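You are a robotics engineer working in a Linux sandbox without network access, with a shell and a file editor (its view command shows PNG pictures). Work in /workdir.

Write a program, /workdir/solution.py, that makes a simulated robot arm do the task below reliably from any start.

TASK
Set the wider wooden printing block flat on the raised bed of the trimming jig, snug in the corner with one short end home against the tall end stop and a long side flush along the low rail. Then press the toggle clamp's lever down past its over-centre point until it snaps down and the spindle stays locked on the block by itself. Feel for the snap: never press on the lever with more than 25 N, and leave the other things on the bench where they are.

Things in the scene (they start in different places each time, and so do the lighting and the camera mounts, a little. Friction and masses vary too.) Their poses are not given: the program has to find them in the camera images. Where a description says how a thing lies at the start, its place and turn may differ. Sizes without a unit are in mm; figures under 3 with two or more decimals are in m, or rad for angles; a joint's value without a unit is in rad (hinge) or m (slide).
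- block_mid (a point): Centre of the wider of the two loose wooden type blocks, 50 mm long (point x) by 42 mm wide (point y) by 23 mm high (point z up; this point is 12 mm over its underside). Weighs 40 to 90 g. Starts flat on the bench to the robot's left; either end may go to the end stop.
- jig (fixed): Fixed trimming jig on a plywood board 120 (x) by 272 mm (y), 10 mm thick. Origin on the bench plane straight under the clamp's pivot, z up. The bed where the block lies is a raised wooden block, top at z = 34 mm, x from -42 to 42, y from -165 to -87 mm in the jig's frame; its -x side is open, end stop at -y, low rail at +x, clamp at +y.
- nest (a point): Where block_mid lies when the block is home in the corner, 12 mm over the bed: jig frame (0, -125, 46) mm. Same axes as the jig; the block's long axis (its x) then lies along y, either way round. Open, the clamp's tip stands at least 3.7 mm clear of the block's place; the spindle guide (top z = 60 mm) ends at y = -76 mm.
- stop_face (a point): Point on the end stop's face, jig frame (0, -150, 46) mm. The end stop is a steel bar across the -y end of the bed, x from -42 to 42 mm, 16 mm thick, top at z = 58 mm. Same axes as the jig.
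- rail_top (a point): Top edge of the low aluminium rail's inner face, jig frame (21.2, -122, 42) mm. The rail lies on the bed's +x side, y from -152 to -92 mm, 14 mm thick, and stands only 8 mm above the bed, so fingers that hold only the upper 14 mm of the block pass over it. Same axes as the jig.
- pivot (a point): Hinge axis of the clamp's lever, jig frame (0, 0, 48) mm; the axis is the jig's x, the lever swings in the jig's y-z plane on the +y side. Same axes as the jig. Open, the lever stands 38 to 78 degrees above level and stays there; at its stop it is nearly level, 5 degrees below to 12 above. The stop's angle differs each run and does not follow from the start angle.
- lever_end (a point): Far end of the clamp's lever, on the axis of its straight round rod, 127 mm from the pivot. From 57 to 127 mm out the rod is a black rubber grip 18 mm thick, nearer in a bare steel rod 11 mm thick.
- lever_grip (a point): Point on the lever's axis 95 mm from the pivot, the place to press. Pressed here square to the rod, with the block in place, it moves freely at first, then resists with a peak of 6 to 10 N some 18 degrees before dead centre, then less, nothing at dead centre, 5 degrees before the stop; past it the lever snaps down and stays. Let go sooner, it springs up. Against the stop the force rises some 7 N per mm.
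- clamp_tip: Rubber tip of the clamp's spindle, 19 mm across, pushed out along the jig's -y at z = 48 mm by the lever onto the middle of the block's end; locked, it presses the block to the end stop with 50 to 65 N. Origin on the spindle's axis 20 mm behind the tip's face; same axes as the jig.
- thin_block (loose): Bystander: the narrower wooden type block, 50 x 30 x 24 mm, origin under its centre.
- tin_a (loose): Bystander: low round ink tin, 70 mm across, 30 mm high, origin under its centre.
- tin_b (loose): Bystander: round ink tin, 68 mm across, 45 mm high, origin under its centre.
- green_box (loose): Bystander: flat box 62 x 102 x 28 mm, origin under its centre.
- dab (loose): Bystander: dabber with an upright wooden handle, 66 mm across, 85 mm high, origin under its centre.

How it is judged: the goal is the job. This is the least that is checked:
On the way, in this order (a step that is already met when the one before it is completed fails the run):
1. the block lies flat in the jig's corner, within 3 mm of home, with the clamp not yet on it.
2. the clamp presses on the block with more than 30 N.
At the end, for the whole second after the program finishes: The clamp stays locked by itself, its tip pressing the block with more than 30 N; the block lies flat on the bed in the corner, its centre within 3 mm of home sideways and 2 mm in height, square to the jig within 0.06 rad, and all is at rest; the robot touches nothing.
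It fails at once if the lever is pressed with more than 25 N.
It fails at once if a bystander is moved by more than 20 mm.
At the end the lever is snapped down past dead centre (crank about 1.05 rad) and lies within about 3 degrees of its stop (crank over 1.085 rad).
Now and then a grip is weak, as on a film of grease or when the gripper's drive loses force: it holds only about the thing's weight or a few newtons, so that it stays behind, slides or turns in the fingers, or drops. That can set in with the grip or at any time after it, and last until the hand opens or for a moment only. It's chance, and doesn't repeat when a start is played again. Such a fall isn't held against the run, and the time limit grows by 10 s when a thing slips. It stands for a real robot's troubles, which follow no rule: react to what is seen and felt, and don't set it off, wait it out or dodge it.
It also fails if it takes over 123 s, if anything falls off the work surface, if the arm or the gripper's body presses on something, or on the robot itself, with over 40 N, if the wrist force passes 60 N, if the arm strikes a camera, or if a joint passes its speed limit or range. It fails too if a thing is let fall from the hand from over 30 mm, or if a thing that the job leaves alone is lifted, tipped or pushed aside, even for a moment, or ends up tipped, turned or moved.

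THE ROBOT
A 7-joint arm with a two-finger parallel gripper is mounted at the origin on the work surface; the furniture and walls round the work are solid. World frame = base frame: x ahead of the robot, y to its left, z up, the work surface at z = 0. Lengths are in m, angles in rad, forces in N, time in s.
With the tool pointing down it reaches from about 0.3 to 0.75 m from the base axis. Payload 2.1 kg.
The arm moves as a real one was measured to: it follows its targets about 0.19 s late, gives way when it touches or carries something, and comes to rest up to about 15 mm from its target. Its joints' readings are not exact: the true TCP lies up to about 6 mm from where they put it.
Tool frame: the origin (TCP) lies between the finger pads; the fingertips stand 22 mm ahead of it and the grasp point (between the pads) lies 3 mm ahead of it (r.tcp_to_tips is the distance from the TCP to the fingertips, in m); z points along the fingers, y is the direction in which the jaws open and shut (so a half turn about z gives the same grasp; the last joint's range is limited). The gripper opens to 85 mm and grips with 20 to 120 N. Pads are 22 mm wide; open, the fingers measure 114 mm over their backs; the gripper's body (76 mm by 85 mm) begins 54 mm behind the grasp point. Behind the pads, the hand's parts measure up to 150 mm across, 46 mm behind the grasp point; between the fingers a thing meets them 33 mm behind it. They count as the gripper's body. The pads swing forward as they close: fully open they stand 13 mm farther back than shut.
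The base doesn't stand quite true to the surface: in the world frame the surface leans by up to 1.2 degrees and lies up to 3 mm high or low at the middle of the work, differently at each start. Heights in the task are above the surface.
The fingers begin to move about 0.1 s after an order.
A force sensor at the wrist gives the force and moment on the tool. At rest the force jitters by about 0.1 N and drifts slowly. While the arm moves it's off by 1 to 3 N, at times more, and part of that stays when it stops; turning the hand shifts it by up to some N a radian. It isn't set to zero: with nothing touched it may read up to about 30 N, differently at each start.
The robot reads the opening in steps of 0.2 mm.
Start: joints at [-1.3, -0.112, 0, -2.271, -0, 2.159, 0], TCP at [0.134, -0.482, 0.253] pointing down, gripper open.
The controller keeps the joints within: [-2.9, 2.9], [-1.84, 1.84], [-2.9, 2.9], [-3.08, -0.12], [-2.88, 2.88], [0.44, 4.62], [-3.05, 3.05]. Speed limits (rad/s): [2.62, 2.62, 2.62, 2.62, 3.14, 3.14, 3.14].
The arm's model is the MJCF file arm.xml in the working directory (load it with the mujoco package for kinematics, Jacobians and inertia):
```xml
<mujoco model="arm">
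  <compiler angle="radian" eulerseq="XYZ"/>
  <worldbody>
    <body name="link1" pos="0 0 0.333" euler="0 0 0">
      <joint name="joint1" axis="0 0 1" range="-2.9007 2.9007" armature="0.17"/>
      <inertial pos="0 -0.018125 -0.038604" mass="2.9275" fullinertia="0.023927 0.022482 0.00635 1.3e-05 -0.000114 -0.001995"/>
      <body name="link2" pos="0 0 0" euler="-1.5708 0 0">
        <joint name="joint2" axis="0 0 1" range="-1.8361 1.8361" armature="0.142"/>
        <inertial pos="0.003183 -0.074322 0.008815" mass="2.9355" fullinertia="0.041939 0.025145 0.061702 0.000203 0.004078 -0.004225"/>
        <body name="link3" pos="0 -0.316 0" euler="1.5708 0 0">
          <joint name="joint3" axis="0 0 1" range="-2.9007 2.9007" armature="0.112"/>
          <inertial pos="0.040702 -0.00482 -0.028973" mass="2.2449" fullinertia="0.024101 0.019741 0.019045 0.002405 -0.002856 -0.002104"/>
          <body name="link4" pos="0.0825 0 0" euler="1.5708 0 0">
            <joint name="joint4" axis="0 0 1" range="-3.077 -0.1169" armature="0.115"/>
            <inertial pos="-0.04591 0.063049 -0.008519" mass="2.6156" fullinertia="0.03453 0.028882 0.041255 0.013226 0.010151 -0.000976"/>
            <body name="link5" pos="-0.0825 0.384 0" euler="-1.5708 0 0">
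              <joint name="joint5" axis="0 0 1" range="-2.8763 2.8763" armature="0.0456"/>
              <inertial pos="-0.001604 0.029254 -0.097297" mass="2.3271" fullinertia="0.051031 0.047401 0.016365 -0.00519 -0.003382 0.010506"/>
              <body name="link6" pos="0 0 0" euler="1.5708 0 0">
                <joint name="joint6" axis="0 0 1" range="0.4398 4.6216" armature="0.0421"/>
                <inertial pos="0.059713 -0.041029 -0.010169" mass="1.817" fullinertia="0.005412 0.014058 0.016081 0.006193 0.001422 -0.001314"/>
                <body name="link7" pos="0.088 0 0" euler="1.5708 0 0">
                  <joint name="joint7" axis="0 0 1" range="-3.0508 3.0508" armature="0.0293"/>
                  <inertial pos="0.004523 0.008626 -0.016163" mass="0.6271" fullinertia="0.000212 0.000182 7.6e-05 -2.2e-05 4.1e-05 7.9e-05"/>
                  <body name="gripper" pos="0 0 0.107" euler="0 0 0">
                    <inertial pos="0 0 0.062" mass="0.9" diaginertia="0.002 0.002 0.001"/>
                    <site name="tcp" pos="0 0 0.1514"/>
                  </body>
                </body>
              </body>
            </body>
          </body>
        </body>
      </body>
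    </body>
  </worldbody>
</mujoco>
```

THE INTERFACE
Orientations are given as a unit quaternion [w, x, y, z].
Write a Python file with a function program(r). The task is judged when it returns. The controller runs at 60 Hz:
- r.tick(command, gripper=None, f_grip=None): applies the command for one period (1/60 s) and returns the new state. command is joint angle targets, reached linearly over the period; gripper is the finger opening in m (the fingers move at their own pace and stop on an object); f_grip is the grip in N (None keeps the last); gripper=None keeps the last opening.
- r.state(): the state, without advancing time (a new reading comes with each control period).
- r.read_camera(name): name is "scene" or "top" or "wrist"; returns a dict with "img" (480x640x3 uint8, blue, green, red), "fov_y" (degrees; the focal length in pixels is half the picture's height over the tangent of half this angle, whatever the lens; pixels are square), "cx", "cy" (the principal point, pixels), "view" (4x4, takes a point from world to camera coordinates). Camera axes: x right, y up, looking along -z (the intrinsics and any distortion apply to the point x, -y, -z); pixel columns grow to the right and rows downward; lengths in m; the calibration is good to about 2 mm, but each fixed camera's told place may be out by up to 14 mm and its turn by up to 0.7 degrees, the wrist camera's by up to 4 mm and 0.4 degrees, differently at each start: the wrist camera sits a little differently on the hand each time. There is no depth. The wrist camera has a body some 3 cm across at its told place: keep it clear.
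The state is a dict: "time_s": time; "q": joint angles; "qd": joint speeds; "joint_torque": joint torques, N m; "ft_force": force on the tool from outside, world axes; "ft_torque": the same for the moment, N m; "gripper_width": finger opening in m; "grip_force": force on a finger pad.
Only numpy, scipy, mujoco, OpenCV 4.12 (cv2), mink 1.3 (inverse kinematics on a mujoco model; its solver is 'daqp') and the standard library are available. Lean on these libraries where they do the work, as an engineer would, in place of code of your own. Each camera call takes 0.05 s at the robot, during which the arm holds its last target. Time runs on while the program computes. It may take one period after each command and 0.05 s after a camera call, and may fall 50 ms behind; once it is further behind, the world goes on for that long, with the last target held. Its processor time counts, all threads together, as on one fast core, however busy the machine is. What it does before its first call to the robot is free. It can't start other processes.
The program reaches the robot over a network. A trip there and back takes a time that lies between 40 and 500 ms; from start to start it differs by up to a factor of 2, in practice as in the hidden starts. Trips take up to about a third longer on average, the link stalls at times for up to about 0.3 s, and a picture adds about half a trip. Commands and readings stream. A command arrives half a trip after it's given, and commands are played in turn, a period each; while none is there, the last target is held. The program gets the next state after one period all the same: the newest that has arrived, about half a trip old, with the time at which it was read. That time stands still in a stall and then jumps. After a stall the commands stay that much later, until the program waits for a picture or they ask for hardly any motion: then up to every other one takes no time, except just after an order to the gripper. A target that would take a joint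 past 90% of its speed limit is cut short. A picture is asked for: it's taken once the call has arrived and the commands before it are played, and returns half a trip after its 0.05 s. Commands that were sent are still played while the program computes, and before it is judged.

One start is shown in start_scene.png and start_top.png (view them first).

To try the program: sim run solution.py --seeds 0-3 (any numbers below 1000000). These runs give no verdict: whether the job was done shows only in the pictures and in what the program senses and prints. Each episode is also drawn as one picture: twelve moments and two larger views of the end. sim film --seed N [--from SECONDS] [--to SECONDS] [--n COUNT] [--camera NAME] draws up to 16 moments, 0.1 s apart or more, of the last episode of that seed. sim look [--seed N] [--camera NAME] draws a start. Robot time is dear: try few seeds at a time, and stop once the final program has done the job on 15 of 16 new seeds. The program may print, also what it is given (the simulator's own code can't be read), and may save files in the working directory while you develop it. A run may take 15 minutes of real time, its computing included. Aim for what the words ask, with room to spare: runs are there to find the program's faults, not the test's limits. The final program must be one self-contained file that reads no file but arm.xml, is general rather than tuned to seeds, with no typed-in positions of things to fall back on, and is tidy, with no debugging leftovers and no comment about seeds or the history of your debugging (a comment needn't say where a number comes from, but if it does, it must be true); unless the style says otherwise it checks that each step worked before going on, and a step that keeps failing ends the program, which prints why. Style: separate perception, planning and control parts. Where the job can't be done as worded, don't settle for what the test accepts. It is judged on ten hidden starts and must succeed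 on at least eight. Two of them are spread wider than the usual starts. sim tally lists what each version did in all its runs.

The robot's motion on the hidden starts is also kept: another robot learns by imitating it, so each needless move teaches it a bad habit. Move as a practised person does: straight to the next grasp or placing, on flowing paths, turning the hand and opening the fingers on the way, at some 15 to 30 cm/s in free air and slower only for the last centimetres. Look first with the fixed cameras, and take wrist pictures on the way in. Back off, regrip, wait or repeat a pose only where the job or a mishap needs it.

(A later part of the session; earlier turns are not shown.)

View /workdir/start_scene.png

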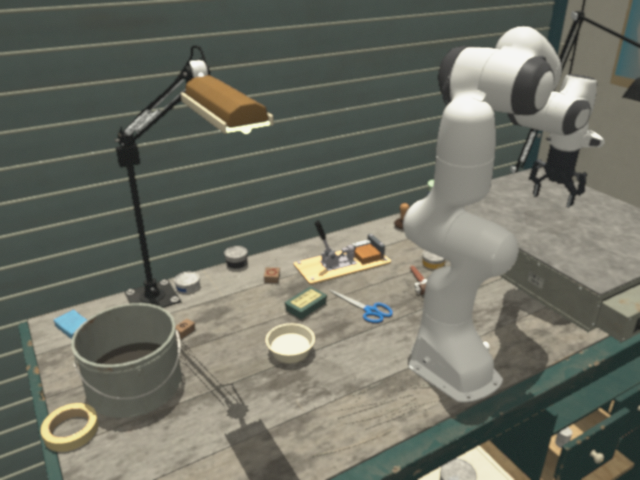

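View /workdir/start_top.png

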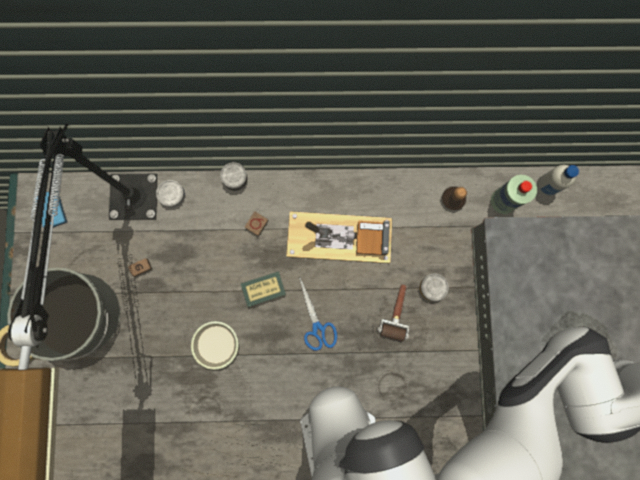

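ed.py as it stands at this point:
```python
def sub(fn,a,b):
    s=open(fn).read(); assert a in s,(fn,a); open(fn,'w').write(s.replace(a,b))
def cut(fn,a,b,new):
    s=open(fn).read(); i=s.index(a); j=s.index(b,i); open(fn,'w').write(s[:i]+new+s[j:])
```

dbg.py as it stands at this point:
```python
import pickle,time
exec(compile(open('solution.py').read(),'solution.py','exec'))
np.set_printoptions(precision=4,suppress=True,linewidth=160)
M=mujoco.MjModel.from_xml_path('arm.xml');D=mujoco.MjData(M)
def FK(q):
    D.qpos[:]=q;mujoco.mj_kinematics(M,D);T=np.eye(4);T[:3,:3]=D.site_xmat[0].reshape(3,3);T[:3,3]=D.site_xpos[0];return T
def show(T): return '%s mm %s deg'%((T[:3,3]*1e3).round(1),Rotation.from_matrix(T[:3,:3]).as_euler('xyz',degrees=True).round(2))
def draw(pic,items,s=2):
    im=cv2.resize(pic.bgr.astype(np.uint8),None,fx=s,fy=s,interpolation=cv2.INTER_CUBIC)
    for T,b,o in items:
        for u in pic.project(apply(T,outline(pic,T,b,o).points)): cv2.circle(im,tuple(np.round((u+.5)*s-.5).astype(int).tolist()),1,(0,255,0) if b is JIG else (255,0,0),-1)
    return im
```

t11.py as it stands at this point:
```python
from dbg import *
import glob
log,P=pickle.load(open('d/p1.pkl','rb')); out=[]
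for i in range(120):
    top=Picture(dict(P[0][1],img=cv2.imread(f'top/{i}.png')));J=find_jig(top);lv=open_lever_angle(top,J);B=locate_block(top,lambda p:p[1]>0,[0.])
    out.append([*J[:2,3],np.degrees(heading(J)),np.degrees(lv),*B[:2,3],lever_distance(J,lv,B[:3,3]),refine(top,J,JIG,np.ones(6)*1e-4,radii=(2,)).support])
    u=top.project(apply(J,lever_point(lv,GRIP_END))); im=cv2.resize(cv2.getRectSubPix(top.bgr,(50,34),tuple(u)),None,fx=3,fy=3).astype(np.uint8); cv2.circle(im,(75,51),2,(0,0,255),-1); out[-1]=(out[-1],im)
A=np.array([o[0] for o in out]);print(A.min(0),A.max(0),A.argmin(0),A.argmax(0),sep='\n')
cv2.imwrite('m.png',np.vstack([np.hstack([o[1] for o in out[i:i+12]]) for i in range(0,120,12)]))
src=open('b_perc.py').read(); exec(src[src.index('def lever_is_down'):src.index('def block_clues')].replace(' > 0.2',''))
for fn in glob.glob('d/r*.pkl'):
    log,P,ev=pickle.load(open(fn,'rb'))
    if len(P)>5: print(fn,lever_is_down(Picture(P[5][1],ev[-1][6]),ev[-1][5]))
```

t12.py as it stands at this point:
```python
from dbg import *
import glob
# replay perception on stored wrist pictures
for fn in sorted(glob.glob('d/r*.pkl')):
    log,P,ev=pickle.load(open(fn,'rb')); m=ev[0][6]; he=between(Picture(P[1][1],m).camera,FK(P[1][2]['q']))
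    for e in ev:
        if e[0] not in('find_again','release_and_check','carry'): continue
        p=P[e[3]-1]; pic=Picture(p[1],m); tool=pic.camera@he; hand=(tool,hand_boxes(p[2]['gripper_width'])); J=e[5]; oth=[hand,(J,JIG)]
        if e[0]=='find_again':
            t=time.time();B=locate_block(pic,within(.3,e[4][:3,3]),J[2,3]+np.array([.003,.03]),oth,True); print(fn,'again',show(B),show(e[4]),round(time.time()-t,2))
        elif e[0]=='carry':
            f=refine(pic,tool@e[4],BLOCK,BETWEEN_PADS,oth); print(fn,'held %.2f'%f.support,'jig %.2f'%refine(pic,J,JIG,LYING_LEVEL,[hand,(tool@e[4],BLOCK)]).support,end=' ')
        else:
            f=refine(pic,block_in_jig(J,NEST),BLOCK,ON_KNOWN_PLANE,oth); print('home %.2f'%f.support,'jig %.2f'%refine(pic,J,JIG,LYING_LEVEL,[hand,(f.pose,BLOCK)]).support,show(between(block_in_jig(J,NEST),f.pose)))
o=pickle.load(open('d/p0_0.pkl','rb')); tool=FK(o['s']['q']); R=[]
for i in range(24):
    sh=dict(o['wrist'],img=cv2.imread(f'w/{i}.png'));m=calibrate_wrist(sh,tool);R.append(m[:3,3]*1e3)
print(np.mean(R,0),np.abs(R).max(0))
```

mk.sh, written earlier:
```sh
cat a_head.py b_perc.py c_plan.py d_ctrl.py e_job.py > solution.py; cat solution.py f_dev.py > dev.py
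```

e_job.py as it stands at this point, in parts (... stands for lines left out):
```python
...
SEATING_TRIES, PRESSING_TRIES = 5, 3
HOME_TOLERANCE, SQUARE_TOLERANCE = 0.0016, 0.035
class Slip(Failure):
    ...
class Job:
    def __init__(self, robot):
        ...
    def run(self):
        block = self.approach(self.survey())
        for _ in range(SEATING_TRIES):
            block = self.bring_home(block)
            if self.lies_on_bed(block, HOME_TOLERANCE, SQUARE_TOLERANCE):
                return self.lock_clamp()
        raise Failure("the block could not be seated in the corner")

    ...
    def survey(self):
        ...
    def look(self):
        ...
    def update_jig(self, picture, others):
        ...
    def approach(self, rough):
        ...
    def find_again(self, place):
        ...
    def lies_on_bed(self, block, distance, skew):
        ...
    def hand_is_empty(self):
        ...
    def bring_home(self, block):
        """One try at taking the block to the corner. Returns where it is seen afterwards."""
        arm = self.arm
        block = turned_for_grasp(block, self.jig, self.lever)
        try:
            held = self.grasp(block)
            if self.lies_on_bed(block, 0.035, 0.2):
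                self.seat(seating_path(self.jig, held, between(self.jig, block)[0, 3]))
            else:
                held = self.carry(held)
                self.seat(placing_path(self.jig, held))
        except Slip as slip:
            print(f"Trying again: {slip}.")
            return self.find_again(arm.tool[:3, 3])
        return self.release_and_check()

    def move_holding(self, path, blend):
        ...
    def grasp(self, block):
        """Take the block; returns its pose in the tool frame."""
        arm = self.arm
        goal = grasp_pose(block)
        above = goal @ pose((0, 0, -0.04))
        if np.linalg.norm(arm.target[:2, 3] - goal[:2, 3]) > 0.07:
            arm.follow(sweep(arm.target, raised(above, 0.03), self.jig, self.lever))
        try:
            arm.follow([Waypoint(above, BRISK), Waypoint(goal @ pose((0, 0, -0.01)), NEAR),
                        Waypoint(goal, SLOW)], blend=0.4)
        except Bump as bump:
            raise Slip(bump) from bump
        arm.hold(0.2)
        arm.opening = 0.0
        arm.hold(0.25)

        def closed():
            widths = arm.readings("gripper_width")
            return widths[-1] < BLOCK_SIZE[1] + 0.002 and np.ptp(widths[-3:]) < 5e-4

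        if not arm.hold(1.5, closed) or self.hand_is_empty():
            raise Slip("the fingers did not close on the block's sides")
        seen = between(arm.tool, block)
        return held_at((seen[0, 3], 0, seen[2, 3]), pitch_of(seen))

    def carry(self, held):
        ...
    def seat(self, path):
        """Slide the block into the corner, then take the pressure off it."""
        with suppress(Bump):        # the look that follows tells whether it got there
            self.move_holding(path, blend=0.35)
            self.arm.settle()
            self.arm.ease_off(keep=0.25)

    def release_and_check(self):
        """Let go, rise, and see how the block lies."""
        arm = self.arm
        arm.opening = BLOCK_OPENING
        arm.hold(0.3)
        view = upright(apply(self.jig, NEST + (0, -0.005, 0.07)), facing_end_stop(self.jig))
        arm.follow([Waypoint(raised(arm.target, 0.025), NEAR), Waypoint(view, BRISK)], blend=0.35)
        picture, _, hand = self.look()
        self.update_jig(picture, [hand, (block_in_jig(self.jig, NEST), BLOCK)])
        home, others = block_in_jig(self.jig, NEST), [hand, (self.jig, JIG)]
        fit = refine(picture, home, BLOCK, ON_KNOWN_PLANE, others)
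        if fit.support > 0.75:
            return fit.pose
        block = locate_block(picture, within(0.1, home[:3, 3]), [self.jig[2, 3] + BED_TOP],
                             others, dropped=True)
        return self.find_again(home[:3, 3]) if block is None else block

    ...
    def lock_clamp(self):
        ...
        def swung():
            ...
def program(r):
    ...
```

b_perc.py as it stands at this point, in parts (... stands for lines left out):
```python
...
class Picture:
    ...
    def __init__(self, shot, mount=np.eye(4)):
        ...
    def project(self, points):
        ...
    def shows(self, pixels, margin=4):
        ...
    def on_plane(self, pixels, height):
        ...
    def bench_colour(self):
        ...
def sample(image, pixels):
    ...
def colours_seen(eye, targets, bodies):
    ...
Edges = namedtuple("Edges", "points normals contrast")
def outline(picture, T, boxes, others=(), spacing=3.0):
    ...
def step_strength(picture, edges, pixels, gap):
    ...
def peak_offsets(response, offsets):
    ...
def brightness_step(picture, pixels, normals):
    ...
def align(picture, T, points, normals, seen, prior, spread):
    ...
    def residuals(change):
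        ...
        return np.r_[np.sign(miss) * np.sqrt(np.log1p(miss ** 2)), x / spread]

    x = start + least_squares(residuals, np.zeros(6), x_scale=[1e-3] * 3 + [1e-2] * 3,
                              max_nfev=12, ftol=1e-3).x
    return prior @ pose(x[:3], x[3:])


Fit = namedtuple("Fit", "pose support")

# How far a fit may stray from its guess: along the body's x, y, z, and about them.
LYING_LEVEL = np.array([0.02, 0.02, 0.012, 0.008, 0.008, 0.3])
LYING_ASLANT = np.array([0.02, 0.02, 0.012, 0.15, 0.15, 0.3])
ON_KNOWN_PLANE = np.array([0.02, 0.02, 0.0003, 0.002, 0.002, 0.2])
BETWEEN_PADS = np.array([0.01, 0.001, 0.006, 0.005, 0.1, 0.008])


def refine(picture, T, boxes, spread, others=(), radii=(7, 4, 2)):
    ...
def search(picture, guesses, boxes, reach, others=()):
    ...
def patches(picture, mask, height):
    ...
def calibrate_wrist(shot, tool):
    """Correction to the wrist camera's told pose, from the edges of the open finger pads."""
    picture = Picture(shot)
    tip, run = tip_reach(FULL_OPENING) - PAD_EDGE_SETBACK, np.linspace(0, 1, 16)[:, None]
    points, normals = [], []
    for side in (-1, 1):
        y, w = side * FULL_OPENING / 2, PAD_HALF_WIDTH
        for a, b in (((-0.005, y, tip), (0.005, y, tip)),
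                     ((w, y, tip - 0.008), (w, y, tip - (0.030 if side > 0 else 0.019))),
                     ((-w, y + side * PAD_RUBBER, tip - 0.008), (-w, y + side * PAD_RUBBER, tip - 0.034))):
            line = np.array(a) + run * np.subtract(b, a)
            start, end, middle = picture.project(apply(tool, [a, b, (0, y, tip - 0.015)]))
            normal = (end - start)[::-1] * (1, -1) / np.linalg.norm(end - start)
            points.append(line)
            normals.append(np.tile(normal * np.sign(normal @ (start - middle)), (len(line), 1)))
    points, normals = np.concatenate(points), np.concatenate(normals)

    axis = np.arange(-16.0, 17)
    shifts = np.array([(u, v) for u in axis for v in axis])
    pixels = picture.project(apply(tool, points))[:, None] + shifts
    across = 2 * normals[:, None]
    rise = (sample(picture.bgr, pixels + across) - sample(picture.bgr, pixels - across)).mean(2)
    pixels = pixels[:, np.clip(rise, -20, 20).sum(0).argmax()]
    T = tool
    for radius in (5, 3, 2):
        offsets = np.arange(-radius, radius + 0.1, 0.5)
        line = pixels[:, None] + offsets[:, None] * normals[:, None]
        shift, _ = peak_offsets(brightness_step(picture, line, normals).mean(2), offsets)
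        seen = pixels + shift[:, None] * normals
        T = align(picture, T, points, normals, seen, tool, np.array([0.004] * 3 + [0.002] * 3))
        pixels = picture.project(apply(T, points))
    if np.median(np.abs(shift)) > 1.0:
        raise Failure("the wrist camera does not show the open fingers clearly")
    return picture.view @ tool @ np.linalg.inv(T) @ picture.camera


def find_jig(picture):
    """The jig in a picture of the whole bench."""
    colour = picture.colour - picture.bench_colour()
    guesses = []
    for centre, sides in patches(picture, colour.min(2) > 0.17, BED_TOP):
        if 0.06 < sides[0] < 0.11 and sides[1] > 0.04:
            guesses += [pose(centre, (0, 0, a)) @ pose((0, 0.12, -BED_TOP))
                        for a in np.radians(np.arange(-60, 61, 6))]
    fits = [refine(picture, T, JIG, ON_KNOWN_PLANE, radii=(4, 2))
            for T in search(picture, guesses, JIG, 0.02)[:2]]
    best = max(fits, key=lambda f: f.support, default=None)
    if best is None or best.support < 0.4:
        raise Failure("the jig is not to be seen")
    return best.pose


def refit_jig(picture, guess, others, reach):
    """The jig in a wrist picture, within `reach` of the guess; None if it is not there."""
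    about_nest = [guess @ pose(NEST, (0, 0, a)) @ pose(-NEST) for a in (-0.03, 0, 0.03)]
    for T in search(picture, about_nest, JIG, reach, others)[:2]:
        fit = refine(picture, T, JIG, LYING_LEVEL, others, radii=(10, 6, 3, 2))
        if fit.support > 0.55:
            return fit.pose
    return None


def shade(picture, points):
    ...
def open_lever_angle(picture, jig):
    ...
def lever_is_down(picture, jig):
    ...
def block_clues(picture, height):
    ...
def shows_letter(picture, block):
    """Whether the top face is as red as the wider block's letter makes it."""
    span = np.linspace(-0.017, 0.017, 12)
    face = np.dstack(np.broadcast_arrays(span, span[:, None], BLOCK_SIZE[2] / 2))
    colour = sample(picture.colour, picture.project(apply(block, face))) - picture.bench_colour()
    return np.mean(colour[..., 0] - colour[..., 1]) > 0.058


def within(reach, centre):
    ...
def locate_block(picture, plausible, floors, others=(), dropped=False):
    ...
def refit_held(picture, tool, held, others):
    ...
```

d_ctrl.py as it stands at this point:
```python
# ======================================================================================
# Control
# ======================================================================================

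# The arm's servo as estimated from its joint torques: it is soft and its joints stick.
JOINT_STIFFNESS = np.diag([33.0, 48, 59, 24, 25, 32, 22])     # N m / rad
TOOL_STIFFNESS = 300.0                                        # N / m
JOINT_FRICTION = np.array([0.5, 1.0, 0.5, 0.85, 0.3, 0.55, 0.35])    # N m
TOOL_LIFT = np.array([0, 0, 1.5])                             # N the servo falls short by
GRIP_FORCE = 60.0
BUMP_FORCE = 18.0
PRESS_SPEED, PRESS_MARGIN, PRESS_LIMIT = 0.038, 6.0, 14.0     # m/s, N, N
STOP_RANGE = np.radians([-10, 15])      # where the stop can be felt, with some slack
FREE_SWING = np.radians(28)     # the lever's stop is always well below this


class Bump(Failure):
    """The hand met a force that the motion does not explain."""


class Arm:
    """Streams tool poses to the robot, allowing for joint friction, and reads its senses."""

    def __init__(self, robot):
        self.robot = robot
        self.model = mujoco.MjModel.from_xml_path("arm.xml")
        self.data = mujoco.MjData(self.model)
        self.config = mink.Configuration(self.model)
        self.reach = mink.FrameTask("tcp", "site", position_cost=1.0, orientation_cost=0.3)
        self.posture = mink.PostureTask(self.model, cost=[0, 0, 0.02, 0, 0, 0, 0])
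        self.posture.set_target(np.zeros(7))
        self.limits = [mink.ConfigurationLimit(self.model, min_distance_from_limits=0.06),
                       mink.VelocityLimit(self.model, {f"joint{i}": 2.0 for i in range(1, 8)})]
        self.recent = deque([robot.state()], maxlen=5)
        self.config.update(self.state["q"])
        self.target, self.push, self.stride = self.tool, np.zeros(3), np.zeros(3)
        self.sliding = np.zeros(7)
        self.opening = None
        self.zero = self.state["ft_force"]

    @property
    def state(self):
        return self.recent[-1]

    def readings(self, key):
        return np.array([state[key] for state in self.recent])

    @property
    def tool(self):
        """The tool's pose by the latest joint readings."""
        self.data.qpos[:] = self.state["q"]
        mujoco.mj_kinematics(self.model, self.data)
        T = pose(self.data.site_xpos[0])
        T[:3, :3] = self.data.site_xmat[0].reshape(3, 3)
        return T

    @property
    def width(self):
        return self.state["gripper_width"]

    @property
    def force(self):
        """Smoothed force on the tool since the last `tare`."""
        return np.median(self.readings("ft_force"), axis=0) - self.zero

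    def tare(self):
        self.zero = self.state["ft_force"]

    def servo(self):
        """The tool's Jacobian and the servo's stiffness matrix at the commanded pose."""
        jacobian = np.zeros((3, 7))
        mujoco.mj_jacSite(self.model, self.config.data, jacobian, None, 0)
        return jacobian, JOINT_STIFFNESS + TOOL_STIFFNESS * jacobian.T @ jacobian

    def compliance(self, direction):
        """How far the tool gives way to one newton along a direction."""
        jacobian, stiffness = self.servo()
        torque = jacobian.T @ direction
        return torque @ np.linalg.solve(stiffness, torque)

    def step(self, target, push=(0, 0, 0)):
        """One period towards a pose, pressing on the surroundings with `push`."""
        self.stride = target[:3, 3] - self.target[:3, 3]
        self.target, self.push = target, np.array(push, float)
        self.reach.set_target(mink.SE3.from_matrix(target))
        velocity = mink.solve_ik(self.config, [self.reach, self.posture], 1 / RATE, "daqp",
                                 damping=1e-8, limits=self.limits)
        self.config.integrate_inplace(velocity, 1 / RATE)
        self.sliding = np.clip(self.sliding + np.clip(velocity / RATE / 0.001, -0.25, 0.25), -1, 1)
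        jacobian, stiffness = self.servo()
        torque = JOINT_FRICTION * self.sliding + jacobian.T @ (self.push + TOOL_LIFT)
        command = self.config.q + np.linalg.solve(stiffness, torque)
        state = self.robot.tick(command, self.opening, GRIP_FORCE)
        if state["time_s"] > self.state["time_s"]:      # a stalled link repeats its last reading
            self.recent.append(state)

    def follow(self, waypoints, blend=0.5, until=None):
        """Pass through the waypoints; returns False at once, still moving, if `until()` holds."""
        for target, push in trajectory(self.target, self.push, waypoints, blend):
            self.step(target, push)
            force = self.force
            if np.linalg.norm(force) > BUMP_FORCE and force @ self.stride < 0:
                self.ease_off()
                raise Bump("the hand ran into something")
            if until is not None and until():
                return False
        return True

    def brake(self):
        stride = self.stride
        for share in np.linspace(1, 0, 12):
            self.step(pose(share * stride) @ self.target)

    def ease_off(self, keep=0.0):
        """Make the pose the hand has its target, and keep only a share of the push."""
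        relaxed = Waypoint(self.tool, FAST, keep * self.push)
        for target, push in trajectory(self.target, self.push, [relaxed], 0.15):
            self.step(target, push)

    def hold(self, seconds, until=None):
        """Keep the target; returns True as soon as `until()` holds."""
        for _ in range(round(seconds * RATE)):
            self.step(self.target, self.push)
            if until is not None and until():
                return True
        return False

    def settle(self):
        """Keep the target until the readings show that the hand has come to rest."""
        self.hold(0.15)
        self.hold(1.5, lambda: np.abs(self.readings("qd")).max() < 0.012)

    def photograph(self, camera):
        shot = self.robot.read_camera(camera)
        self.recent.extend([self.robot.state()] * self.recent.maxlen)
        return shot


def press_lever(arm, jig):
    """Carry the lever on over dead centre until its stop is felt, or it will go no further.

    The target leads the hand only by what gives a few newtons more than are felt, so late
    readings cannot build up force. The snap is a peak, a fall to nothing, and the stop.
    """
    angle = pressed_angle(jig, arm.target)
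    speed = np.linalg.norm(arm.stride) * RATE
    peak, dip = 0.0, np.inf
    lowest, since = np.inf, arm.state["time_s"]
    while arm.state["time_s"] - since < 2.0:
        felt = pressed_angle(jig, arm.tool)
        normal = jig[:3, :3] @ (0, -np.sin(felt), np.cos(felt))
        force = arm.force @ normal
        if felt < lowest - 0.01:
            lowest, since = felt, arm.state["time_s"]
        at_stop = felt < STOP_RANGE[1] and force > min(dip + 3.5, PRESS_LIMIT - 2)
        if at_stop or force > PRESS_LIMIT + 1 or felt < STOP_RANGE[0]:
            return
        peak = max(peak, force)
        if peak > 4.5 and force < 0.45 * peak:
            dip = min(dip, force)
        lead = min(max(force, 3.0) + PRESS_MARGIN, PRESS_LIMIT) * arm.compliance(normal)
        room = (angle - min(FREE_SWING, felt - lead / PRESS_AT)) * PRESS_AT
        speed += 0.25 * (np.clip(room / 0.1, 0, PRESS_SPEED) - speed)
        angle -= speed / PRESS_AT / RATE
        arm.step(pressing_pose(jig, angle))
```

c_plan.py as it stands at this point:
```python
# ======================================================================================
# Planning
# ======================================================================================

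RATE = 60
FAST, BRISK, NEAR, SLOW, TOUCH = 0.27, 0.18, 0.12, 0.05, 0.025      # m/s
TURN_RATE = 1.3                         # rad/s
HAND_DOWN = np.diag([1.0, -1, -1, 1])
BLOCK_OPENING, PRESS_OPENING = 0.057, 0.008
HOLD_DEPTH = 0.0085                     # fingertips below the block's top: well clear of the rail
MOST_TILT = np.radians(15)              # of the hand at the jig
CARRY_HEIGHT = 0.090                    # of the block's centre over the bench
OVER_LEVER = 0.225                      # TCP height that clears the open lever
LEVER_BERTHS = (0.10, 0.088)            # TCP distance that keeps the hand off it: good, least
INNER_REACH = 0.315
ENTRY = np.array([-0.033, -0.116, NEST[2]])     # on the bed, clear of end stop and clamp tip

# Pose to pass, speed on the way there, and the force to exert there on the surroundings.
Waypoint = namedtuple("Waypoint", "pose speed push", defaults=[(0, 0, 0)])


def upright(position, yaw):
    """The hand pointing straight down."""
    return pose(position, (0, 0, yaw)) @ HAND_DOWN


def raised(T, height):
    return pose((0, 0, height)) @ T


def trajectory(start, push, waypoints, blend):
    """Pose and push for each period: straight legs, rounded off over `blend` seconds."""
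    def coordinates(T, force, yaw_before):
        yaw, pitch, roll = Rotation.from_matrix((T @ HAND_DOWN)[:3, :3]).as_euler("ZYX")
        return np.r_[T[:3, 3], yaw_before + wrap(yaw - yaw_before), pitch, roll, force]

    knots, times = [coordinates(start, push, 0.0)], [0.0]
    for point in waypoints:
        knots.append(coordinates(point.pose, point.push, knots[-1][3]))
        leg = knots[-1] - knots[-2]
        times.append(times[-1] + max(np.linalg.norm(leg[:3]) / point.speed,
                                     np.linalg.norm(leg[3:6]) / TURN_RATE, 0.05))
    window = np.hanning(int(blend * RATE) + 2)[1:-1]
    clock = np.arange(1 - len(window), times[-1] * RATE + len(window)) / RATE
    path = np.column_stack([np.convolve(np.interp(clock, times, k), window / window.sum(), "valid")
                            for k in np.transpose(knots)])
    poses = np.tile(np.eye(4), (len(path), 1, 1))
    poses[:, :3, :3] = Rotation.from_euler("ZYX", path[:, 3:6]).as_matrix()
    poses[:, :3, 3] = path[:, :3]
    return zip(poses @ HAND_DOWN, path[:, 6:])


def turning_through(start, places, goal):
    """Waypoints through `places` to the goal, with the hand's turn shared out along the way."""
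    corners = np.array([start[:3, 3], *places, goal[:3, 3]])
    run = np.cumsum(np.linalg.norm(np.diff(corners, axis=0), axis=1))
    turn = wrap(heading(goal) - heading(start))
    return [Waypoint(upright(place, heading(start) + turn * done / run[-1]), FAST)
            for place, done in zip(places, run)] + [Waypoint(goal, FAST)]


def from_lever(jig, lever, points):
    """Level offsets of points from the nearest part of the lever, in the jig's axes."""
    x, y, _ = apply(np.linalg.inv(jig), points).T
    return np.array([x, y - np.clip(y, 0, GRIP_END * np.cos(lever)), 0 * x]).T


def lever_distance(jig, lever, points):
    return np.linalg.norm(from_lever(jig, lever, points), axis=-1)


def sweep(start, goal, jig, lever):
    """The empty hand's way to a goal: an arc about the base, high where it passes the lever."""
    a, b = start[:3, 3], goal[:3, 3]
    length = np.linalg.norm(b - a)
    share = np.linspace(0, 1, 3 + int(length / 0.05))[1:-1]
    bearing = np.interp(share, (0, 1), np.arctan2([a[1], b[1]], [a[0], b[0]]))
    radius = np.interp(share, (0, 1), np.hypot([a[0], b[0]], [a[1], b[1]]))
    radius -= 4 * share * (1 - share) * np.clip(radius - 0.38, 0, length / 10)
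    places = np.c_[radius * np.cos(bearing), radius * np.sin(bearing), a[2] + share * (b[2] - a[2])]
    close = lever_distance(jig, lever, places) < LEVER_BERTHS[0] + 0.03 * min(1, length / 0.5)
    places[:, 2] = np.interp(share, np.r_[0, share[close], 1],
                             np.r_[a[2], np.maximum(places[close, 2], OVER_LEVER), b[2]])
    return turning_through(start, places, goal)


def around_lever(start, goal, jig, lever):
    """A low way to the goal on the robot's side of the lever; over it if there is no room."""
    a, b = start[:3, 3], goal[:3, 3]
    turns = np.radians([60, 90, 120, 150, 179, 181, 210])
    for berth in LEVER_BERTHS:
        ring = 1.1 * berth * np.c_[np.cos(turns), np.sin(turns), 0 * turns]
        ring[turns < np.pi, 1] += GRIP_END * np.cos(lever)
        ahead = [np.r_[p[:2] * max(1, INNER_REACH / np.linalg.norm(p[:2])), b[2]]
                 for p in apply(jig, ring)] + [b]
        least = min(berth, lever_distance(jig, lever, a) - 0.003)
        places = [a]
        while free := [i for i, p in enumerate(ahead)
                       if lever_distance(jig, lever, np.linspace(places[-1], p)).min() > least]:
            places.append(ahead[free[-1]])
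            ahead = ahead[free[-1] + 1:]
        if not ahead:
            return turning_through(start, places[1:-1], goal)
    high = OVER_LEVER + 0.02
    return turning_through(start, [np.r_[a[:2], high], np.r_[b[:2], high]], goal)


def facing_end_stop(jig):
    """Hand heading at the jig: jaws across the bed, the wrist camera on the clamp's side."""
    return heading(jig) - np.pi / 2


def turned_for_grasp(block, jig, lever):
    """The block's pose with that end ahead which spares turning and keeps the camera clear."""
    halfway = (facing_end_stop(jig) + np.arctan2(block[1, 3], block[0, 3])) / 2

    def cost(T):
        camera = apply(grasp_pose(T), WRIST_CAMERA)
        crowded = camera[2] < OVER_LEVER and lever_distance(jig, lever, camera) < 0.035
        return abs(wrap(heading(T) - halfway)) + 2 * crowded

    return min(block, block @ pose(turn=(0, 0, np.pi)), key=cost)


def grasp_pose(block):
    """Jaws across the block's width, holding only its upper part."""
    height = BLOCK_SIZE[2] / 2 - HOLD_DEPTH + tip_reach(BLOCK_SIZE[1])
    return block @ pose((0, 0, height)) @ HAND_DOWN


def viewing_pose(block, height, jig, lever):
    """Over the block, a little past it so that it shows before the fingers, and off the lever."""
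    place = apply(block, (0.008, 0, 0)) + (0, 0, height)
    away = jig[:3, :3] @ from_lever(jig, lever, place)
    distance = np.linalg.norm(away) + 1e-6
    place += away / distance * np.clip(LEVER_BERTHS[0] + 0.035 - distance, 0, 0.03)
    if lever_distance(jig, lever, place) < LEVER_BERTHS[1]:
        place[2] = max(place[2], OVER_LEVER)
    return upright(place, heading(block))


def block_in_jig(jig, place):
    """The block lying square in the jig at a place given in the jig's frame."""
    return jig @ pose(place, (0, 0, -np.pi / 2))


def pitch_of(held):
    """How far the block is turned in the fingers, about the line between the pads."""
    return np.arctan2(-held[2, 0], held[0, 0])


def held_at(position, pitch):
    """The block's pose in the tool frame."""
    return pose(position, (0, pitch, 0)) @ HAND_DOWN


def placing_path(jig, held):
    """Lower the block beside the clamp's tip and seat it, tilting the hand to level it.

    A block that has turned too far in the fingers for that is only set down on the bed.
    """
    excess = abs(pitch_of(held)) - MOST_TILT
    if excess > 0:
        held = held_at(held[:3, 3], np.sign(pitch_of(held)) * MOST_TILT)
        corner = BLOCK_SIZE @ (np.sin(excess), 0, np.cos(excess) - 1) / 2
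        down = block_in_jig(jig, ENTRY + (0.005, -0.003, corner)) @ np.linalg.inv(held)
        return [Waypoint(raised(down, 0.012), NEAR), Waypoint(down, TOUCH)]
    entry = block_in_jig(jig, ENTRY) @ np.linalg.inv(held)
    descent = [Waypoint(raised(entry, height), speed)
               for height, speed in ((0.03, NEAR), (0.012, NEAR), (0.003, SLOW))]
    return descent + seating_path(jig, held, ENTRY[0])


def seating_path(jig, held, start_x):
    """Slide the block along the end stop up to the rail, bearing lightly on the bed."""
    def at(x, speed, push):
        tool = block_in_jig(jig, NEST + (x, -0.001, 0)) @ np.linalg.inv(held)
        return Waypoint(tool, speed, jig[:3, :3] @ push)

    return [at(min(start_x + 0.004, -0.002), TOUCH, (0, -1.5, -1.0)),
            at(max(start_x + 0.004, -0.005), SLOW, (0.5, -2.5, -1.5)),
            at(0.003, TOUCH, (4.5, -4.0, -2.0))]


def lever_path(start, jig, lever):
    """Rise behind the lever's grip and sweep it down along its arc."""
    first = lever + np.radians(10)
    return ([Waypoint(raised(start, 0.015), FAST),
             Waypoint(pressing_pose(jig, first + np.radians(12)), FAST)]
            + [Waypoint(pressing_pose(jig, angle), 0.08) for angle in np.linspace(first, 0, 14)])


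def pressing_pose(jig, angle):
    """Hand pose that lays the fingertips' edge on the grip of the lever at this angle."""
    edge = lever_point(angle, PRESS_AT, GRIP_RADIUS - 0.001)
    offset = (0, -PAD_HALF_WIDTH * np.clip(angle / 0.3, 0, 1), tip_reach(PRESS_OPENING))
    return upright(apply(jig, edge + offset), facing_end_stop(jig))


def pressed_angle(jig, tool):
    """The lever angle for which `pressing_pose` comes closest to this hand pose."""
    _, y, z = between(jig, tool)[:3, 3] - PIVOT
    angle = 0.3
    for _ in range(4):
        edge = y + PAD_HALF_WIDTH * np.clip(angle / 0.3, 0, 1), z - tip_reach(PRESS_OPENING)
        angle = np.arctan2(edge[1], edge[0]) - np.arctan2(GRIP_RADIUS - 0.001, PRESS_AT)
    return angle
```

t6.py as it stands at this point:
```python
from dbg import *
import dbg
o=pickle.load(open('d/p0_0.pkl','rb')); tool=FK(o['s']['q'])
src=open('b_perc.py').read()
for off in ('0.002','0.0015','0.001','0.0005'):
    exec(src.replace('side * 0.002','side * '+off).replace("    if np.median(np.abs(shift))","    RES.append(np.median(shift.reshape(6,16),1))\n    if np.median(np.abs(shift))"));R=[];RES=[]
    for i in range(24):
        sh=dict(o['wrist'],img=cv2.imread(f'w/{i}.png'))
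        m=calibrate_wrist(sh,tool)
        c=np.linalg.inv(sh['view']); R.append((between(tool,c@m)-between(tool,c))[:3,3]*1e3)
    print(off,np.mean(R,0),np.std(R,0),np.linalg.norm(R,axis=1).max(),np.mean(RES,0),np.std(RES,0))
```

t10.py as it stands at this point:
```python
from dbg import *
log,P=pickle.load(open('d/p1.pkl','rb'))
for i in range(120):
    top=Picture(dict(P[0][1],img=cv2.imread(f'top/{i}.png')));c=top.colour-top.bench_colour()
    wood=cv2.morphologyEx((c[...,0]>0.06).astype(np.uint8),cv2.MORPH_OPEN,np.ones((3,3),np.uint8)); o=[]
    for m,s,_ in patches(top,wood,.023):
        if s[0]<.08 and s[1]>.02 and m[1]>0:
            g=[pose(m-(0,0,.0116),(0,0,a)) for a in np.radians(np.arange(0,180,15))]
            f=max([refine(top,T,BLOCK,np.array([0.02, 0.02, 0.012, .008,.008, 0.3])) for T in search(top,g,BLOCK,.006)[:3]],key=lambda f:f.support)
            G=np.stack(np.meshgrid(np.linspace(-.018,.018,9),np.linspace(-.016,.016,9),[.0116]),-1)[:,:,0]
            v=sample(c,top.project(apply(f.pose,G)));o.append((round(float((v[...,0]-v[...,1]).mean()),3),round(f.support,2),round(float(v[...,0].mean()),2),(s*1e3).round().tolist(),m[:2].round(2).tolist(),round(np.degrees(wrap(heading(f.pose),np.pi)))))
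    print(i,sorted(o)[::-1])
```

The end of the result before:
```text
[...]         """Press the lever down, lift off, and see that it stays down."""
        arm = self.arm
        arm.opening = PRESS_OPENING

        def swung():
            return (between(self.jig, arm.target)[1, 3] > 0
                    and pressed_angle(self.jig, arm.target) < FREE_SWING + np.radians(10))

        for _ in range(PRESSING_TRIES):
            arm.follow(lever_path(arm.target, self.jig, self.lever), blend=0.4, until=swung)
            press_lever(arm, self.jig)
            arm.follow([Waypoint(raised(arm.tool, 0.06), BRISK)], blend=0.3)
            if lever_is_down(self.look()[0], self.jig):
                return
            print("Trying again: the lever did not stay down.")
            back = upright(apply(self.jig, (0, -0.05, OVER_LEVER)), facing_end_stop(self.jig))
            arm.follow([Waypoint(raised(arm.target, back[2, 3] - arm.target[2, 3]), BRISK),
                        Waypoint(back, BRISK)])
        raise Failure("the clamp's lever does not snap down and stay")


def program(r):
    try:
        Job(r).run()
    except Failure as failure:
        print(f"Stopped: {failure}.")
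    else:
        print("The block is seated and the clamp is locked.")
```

```bash
cd /workdir; python - <<'E'
from ed import *
sub('e_job.py','fit.support > 0.75','fit.support > 0.85')
sub('e_job.py','goal[:2, 3]) > 0.07','goal[:2, 3]) > 0.09')
sub('e_job.py','return self.lock_clamp()','self.lock_clamp()\n                return')
sub('b_perc.py','''        y, w = side * FULL_OPENING / 2, PAD_HALF_WIDTH
''','''        y, w = side * FULL_OPENING / 2, PAD_HALF_WIDTH
        backing = y + side * PAD_RUBBER
''')
sub('b_perc.py','(-w, y + side * PAD_RUBBER, tip - 0.008), (-w, y + side * PAD_RUBBER, tip - 0.034)','(-w, backing, tip - 0.008), (-w, backing, tip - 0.034)')
sub('b_perc.py','''        raise Failure("the wrist camera does not show the open fingers clearly")''','''        print("The fingers are not clearly seen; keeping the wrist camera's told pose.")
        return np.eye(4)''')
sub('d_ctrl.py','# N the servo falls short by','# N, makes up for its sag')
sub('d_ctrl.py','FREE_SWING = np.radians(28)     #','FREE_SWING = np.radians(28)             #')
sub('c_plan.py','''    """The empty hand's way to''','''    """The empty hand's way to''')
E
sh mk.sh; for s in $(seq 24 79); do f=$(sim look --seed $s --camera wrist | cut -d' ' -f2); mv $f w/$s.png; done
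cat > t14.py <<'E'
from dbg import *
import glob
o=pickle.load(open('d/p0_0.pkl','rb')); tool=FK(o['s']['q']); R=[]
for i in range(80):
    sh=dict(o['wrist'],img=cv2.imread(f'w/{i}.png'));m=calibrate_wrist(sh,tool);R.append(m[:3,3]*1e3)
print(np.mean(R,0),np.sort(np.linalg.norm(R,axis=1))[-4:])
rng=np.random.default_rng(0)
def deg(sh,g,h): return dict(sh,img=np.clip(sh['img']*np.array(g)+h+rng.normal(0,1.5,sh['img'].shape),0,255).astype(np.uint8))
for g,h in (((1,1,1),0),((.55,.55,.55),0),((1.25,1.25,1.25),0),((.8,.8,.8),25),((.85,1,1.15),0),((1.15,1,.85),0)):
  bad=[];n=0
  for fn in sorted(glob.glob('d/r*.pkl')+glob.glob('old/*.pkl')):
    log,P,ev=pickle.load(open(fn,'rb')); m=ev[0][6]; he=between(Picture(P[1][1],m).camera,FK(P[1][2]['q']))
    for e in ev:
        if e[0] not in('survey','approach','release_and_check','carry'): continue
        n+=1
        if e[0]=='survey':
            pic=Picture(deg(P[0][1],g,h))
            try: J=find_jig(pic)
            except Failure: bad.append('jig'); continue
            B=locate_block(pic,lambda p:p[1]>0,[0.])
            if B is None or np.linalg.norm((B-e[4])[:2,3])>.006: bad.append('topblk')
            continue
        p=P[e[3]-1]; pic=Picture(deg(p[1],g,h),m); tool=pic.camera@he; hand=(tool,hand_boxes(p[2]['gripper_width'])); J=e[5]; oth=[hand,(J,JIG)]
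        if e[0]=='approach':
            B=locate_block(pic,within(.06,e[4][:3,3]),[0.],[hand])
            if B is None or np.linalg.norm((B-e[4])[:3,3])>.002: bad.append(('blk',B is not None and ((B-e[4])[:3,3]*1e3).round(1).tolist()))
        elif e[0]=='carry':
            T=refit_jig(pic,pose((.012,-.012,.005))@J,[hand,(tool@e[4],BLOCK)],.025)
            if T is None or np.linalg.norm((T-J)[:3,3])>.002: bad.append('wjig')
        else:
            H=block_in_jig(J,NEST)
            if np.linalg.norm((H-e[4])[:2,3])<.002:
                f=refine(pic,H,BLOCK,ON_KNOWN_PLANE,oth)
                if f.support<.85 or np.linalg.norm((f.pose-H)[:2,3])>.0016: bad.append(('home',round(f.support,2)))
  print(g,h,n,bad)
print('drift',sorted(round(max(np.linalg.norm(l[1]['ft_force']-l[5]) for l in log[e[1]:e[2]]),1) for fn in glob.glob('d/r*.pkl')+glob.glob('old/*.pkl') for log,P,ev in [pickle.load(open(fn,'rb'))] for e in ev if e[0] in('approach','carry'))[-8:])
E
python t14.py
```

```text
[ 0.5331 -0.6164  0.5763] [4.3952 4.4711 4.9453 5.0331]
(1, 1, 1) 0 87 []
(0.55, 0.55, 0.55) 0 87 []
(1.25, 1.25, 1.25) 0 87 ['jig', ('home', 0.83)]
(0.8, 0.8, 0.8) 25 87 ['topblk', ('blk', False)]
(0.85, 1, 1.15) 0 87 []
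(1.15, 1, 0.85) 0 87 []
drift [np.float64(5.2), np.float64(5.4), np.float64(5.4), np.float64(5.4), np.float64(5.7), np.float64(6.1), np.float64(6.6), np.float64(8.7)]
```

```bash
cd /workdir; python - <<'E'
from ed import *
sub('b_perc.py','''    return np.mean(colour[..., 0] - colour[..., 1]) > 0.058''','''    red, yellow = colour.mean(axis=(0, 1))
    return red - yellow > max(0.04, 0.5 * yellow)''')
cut('b_perc.py','    guesses = []\n    for centre, sides in patches(picture, colour.min','def refit_jig','''    for threshold in (0.17, 0.11, 0.24):        # how orange the bed looks depends on the light
        guesses = [pose(centre, (0, 0, turn)) @ pose((0, 0.12, -BED_TOP))
                   for centre, sides in patches(picture, colour.min(2) > threshold, BED_TOP)
                   if 0.06 < sides[0] < 0.11 and sides[1] > 0.04
                   for turn in np.radians(np.arange(-60, 61, 6))]
        fits = [refine(picture, T, JIG, ON_KNOWN_PLANE, radii=(4, 2))
                for T in search(picture, guesses, JIG, 0.02)[:2]]
        best = max(fits, key=lambda fit: fit.support, default=None)
        if best is not None and best.support > 0.4:
            return best.pose
    raise Failure("the jig is not to be seen")


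''')
sub('t10.py','for m,s,_ in','for m,s in')
sub('t10.py',"o.append((round","o.append((bool(shows_letter(top,f.pose) and f.support>.6),round(float((v[...,0]-v[...,1]).mean()/v[...,1].mean()),2),round")
sub('t10.py',"print(i,sorted(o)[::-1])","o=sorted(o)[::-1]; print(sum(x[0] for x in o),o[0][1],max([x[1] for x in o[1:] if x[3]>.5],default=0))")
E
sh mk.sh; python t14.py; python t10.py | python -c "
import sys,numpy as np;A=np.loadtxt(sys.stdin);print(A.min(0),A.max(0))"; python t11.py | head -2
```

```text
[ 0.5331 -0.6164  0.5763] [4.3952 4.4711 4.9453 5.0331]
(1, 1, 1) 0 87 []
(0.55, 0.55, 0.55) 0 87 []
(1.25, 1.25, 1.25) 0 87 ['jig', ('home', 0.83)]
(0.8, 0.8, 0.8) 25 87 ['topblk', ('blk', False)]
(0.85, 1, 1.15) 0 87 []
(1.15, 1, 0.85) 0 87 []
drift [np.float64(5.2), np.float64(5.4), np.float64(5.4), np.float64(5.4), np.float64(5.7), np.float64(6.1), np.float64(6.6), np.float64(8.7)]
[1.   0.74 0.  ] [1.   1.13 0.4 ]
[  0.393   -0.1447 -15.924   54.       0.2936   0.1617   0.1127   0.7949]
[ 0.55    0.136  13.199  78.      0.5625  0.4579  0.4988  0.95  ]
```

```bash
cd /workdir; python - <<'E'
from dbg import *
import glob
rng=np.random.default_rng(0)
def deg(sh,g,h): return dict(sh,img=np.clip(sh['img']*np.array(g)+h+rng.normal(0,1.5,sh['img'].shape),0,255).astype(np.uint8))
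I=[]
for fn in sorted(glob.glob('d/r*.pkl')+glob.glob('old/*.pkl')):
    log,P,ev=pickle.load(open(fn,'rb'))
    s=deg(P[0][1],1.25,0)
    try: find_jig(Picture(s))
    except Failure: I.append(s['img']); print(fn,'jig')
    s=deg(P[0][1],.8,25);pic=Picture(s);B=locate_block(pic,lambda p:p[1]>0,[0.])
    if B is None or np.linalg.norm((B-ev[0][4])[:2,3])>.006: I.append(s['img']); print(fn,'top',B,block_clues(pic,.023))
    s=deg(P[2][1],.8,25);pic=Picture(s,ev[0][6])
    if locate_block(pic,within(.06,ev[0][4][:3,3]),[0.]) is None: I.append(s['img']); print(fn,'wrist',block_clues(pic,.023))
cv2.imwrite('m.png',np.hstack(I))
E
```

View /workdir/m.png

```text
d/r81536.pkl jig
old/r92175.pkl wrist [array([0.4922, 0.1678, 0.023 ]), array([0.4746, 0.0531, 0.023 ])]
```

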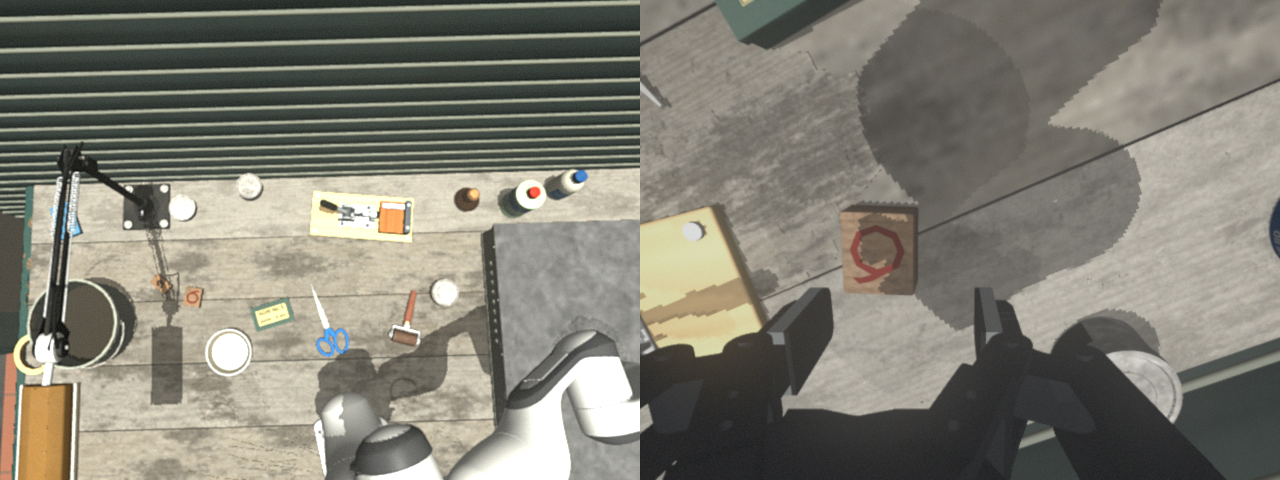

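```bash
cd /workdir; python - <<'E'
from ed import *
s=open('b_perc.py').read(); print(s.count('> 0.35'))
sub('b_perc.py','> 0.35','> FAINTEST_EDGE')
sub('b_perc.py','# How far a fit may stray','FAINTEST_EDGE = 0.26        # share of its expected colour step that an edge keeps in haze\n\n# How far a fit may stray')
sub('b_perc.py','Fit = namedtuple("Fit", "pose support")\n\n','Fit = namedtuple("Fit", "pose support")\n')
sub('b_perc.py','if 0.06 < sides[0] < 0.11 and sides[1] > 0.04','if 0.05 < sides[0] < 0.12 and sides[1] > 0.035')
sub('t12.py',"glob.glob('d/r*.pkl')","glob.glob('d/r*.pkl')+glob.glob('old/*.pkl')")
E
sh mk.sh; python t14.py; python t10.py | python -c "
import sys,numpy as np;A=np.loadtxt(sys.stdin);print(A.min(0),A.max(0))"; python t11.py | head -2; python t12.py | grep -o 'home [0-9.]*' | sort | uniq -c
```

```text
2
[ 0.5331 -0.6164  0.5763] [4.3952 4.4711 4.9453 5.0331]
(1, 1, 1) 0 87 []
(0.55, 0.55, 0.55) 0 87 []
(1.25, 1.25, 1.25) 0 87 ['jig']
(0.8, 0.8, 0.8) 25 87 []
(0.85, 1, 1.15) 0 87 []
(1.15, 1, 0.85) 0 87 []
drift [np.float64(5.2), np.float64(5.4), np.float64(5.4), np.float64(5.4), np.float64(5.7), np.float64(6.1), np.float64(6.6), np.float64(8.7)]
[1.   0.74 0.11] [1.   1.13 0.4 ]
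[  0.393   -0.1447 -15.9249  54.       0.2934   0.1623   0.1124   0.8452]
[ 0.5504  0.1361 13.1803 78.      0.5625  0.4552  0.4988  0.956 ]
      1 home 0.46
      1 home 0.52
      1 home 0.58
     17 home 0.99
      4 home 1.00
```

```bash
cd /workdir; python - <<'E'
from dbg import *
log,P,ev=pickle.load(open('d/r81536.pkl','rb'))
for g in (1,1.1,1.25,1.4):
  for sd in range(3):
    s=dict(P[0][1],img=np.clip(P[0][1]['img']*g+np.random.default_rng(sd).normal(0,1.5,(480,640,3)),0,255).astype(np.uint8));pic=Picture(s);c=pic.colour-pic.bench_colour()
    try: r=show(find_jig(pic))
    except Failure: r=None
    print(g,r,c[216,392],c[232,350],refine(pic,ev[0][5],JIG,ON_KNOWN_PLANE,radii=(4,2)).support,[(p[:2].round(2),s.round(3)) for p,s in patches(pic,c.min(2)>.17,.034) if s[1]>.03])
E
```

```text
1 [543.7 -10.4  -0.1] mm [ 0.    0.   -5.74] deg [0.4114 0.4033] [-0.0244  0.1651] 0.9032258064516129 [(array([0.  , 0.76]), array([0.227, 0.125])), (array([ 0.53, -0.13]), array([0.085, 0.063]))]
1 [543.7 -10.5  -0.1] mm [ 0.    0.01 -5.65] deg [0.3994 0.4098] [-0.0295  0.1566] 0.9032258064516129 [(array([0.  , 0.76]), array([0.227, 0.124])), (array([ 0.53, -0.13]), array([0.085, 0.063]))]
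1 [543.7 -10.5  -0.1] mm [ 0.    0.   -5.75] deg [0.3984 0.3948] [-0.0278  0.1713] 0.9096774193548387 [(array([0.  , 0.76]), array([0.227, 0.124])), (array([ 0.53, -0.13]), array([0.085, 0.063]))]
1.1 [543.7 -10.4  -0.1] mm [ 0.    0.   -5.73] deg [0.4102 0.4077] [-0.0178  0.1399] 0.864516129032258 [(array([0.  , 0.76]), array([0.227, 0.125])), (array([ 0.53, -0.13]), array([0.085, 0.063]))]
1.1 [543.7 -10.4  -0.1] mm [ 0.    0.   -5.73] deg [0.3989 0.41  ] [-0.0183  0.1285] 0.8709677419354839 [(array([0.  , 0.76]), array([0.227, 0.124])), (array([ 0.53, -0.13]), array([0.085, 0.063]))]
1.1 [543.7 -10.5  -0.1] mm [ 0.    0.   -5.73] deg [0.3993 0.398 ] [-0.0183  0.1421] 0.8774193548387097 [(array([0.  , 0.76]), array([0.227, 0.124])), (array([ 0.53, -0.13]), array([0.085, 0.063]))]
1.25 None [0.3393 0.4102] [-0.0161  0.0162] 0.38064516129032255 [(array([0.  , 0.76]), array([0.227, 0.125])), (array([ 0.53, -0.13]), array([0.085, 0.063]))]
1.25 None [0.3405 0.4113] [-0.0168  0.0055] 0.38064516129032255 [(array([0.  , 0.76]), array([0.227, 0.125])), (array([ 0.53, -0.13]), array([0.085, 0.063]))]
1.25 None [0.3385 0.3986] [-0.0168  0.0183] 0.38311688311688313 [(array([0.  , 0.76]), array([0.227, 0.124])), (array([ 0.53, -0.13]), array([0.085, 0.063]))]
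1.4 None [0.2341 0.4101] [-0.0128 -0.0948] 0.22077922077922077 [(array([0.  , 0.76]), array([0.227, 0.125])), (array([ 0.53, -0.13]), array([0.082, 0.063]))]
1.4 None [0.235  0.4127] [-0.0136 -0.0983] 0.22077922077922077 [(array([0.  , 0.76]), array([0.227, 0.125])), (array([ 0.53, -0.13]), array([0.082, 0.063]))]
1.4 None [0.2336 0.4028] [-0.0131 -0.0928] 0.22077922077922077 [(array([0.  , 0.76]), array([0.227, 0.124])), (array([ 0.53, -0.13]), array([0.082, 0.063]))]
```

```bash
cd /workdir; sed -i 's/best.support > 0.4:/best.support > 0.3:/' b_perc.py; sh mk.sh; awk 'length>100' solution.py; python t11.py | head -2; sim run solution.py --seeds 1000-1007
```

```text
[  0.393   -0.1447 -15.9249  54.       0.2934   0.1623   0.1124   0.8452]
[ 0.5504  0.1361 13.1803 78.      0.5625  0.4552  0.4988  0.956 ]
seed 1000: ran (23.69 s, 0.66 s of it while the program computed)
  peaks (forces smoothed over 0.04 s; joint_speed as a share of its limit): {'wrist_N': 11.82, 'joint_speed': 0.28}
  printed:
    The block is seated and the clamp is locked.
seed 1001: ran (25.06 s, 0.68 s of it while the program computed)
  peaks (forces smoothed over 0.04 s; joint_speed as a share of its limit): {'wrist_N': 9.86, 'joint_speed': 0.26}
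  printed:
    The block is seated and the clamp is locked.
seed 1002: ran (23.4 s, 0.86 s of it while the program computed)
  peaks (forces smoothed over 0.04 s; joint_speed as a share of its limit): {'wrist_N': 13.38, 'joint_speed': 0.27}
  printed:
    The block is seated and the clamp is locked.
seed 1003: ran (25.49 s, 0.68 s of it while the program computed)
  peaks (forces smoothed over 0.04 s; joint_speed as a share of its limit): {'wrist_N': 11.32, 'joint_speed': 0.35}
  printed:
    The block is seated and the clamp is locked.
seed 1004: ran (22.11 s, 0.38 s of it while the program computed)
  peaks (forces smoothed over 0.04 s; joint_speed as a share of its limit): {'wrist_N': 9.39, 'joint_speed': 0.24}
  printed:
    The block is seated and the clamp is locked.
seed 1005: ran (21.9 s, 0.54 s of it while the program computed)
  peaks (forces smoothed over 0.04 s; joint_speed as a share of its limit): {'wrist_N': 9.41, 'joint_speed': 0.25}
  printed:
    The block is seated and the clamp is locked.
seed 1006: ran (22.26 s, 0.46 s of it while the program computed)
  peaks (forces smoothed over 0.04 s; joint_speed as a share of its limit): {'wrist_N': 9.26, 'joint_speed': 0.25}
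  printed:
    The block is seated and the clamp is locked.
seed 1007: ran (22.68 s, 0.47 s of it while the program computed)
  peaks (forces smoothed over 0.04 s; joint_speed as a share of its limit): {'wrist_N': 10.06, 'joint_speed': 0.25}
  printed:
    The block is seated and the clamp is locked.
seed 1000 drawn, picture: /workdir/pics/film_34_1000.png
seed 1001 drawn, picture: /workdir/pics/film_34_1001.png
seed 1002 drawn, picture: /workdir/pics/film_34_1002.png
seed 1003 drawn, picture: /workdir/pics/film_34_1003.png
seed 1004 drawn, picture: /workdir/pics/film_34_1004.png
seed 1005 drawn, picture: /workdir/pics/film_34_1005.png
seed 1006 drawn, picture: /workdir/pics/film_34_1006.png
seed 1007 drawn, picture: /workdir/pics/film_34_1007.png
8 run
```

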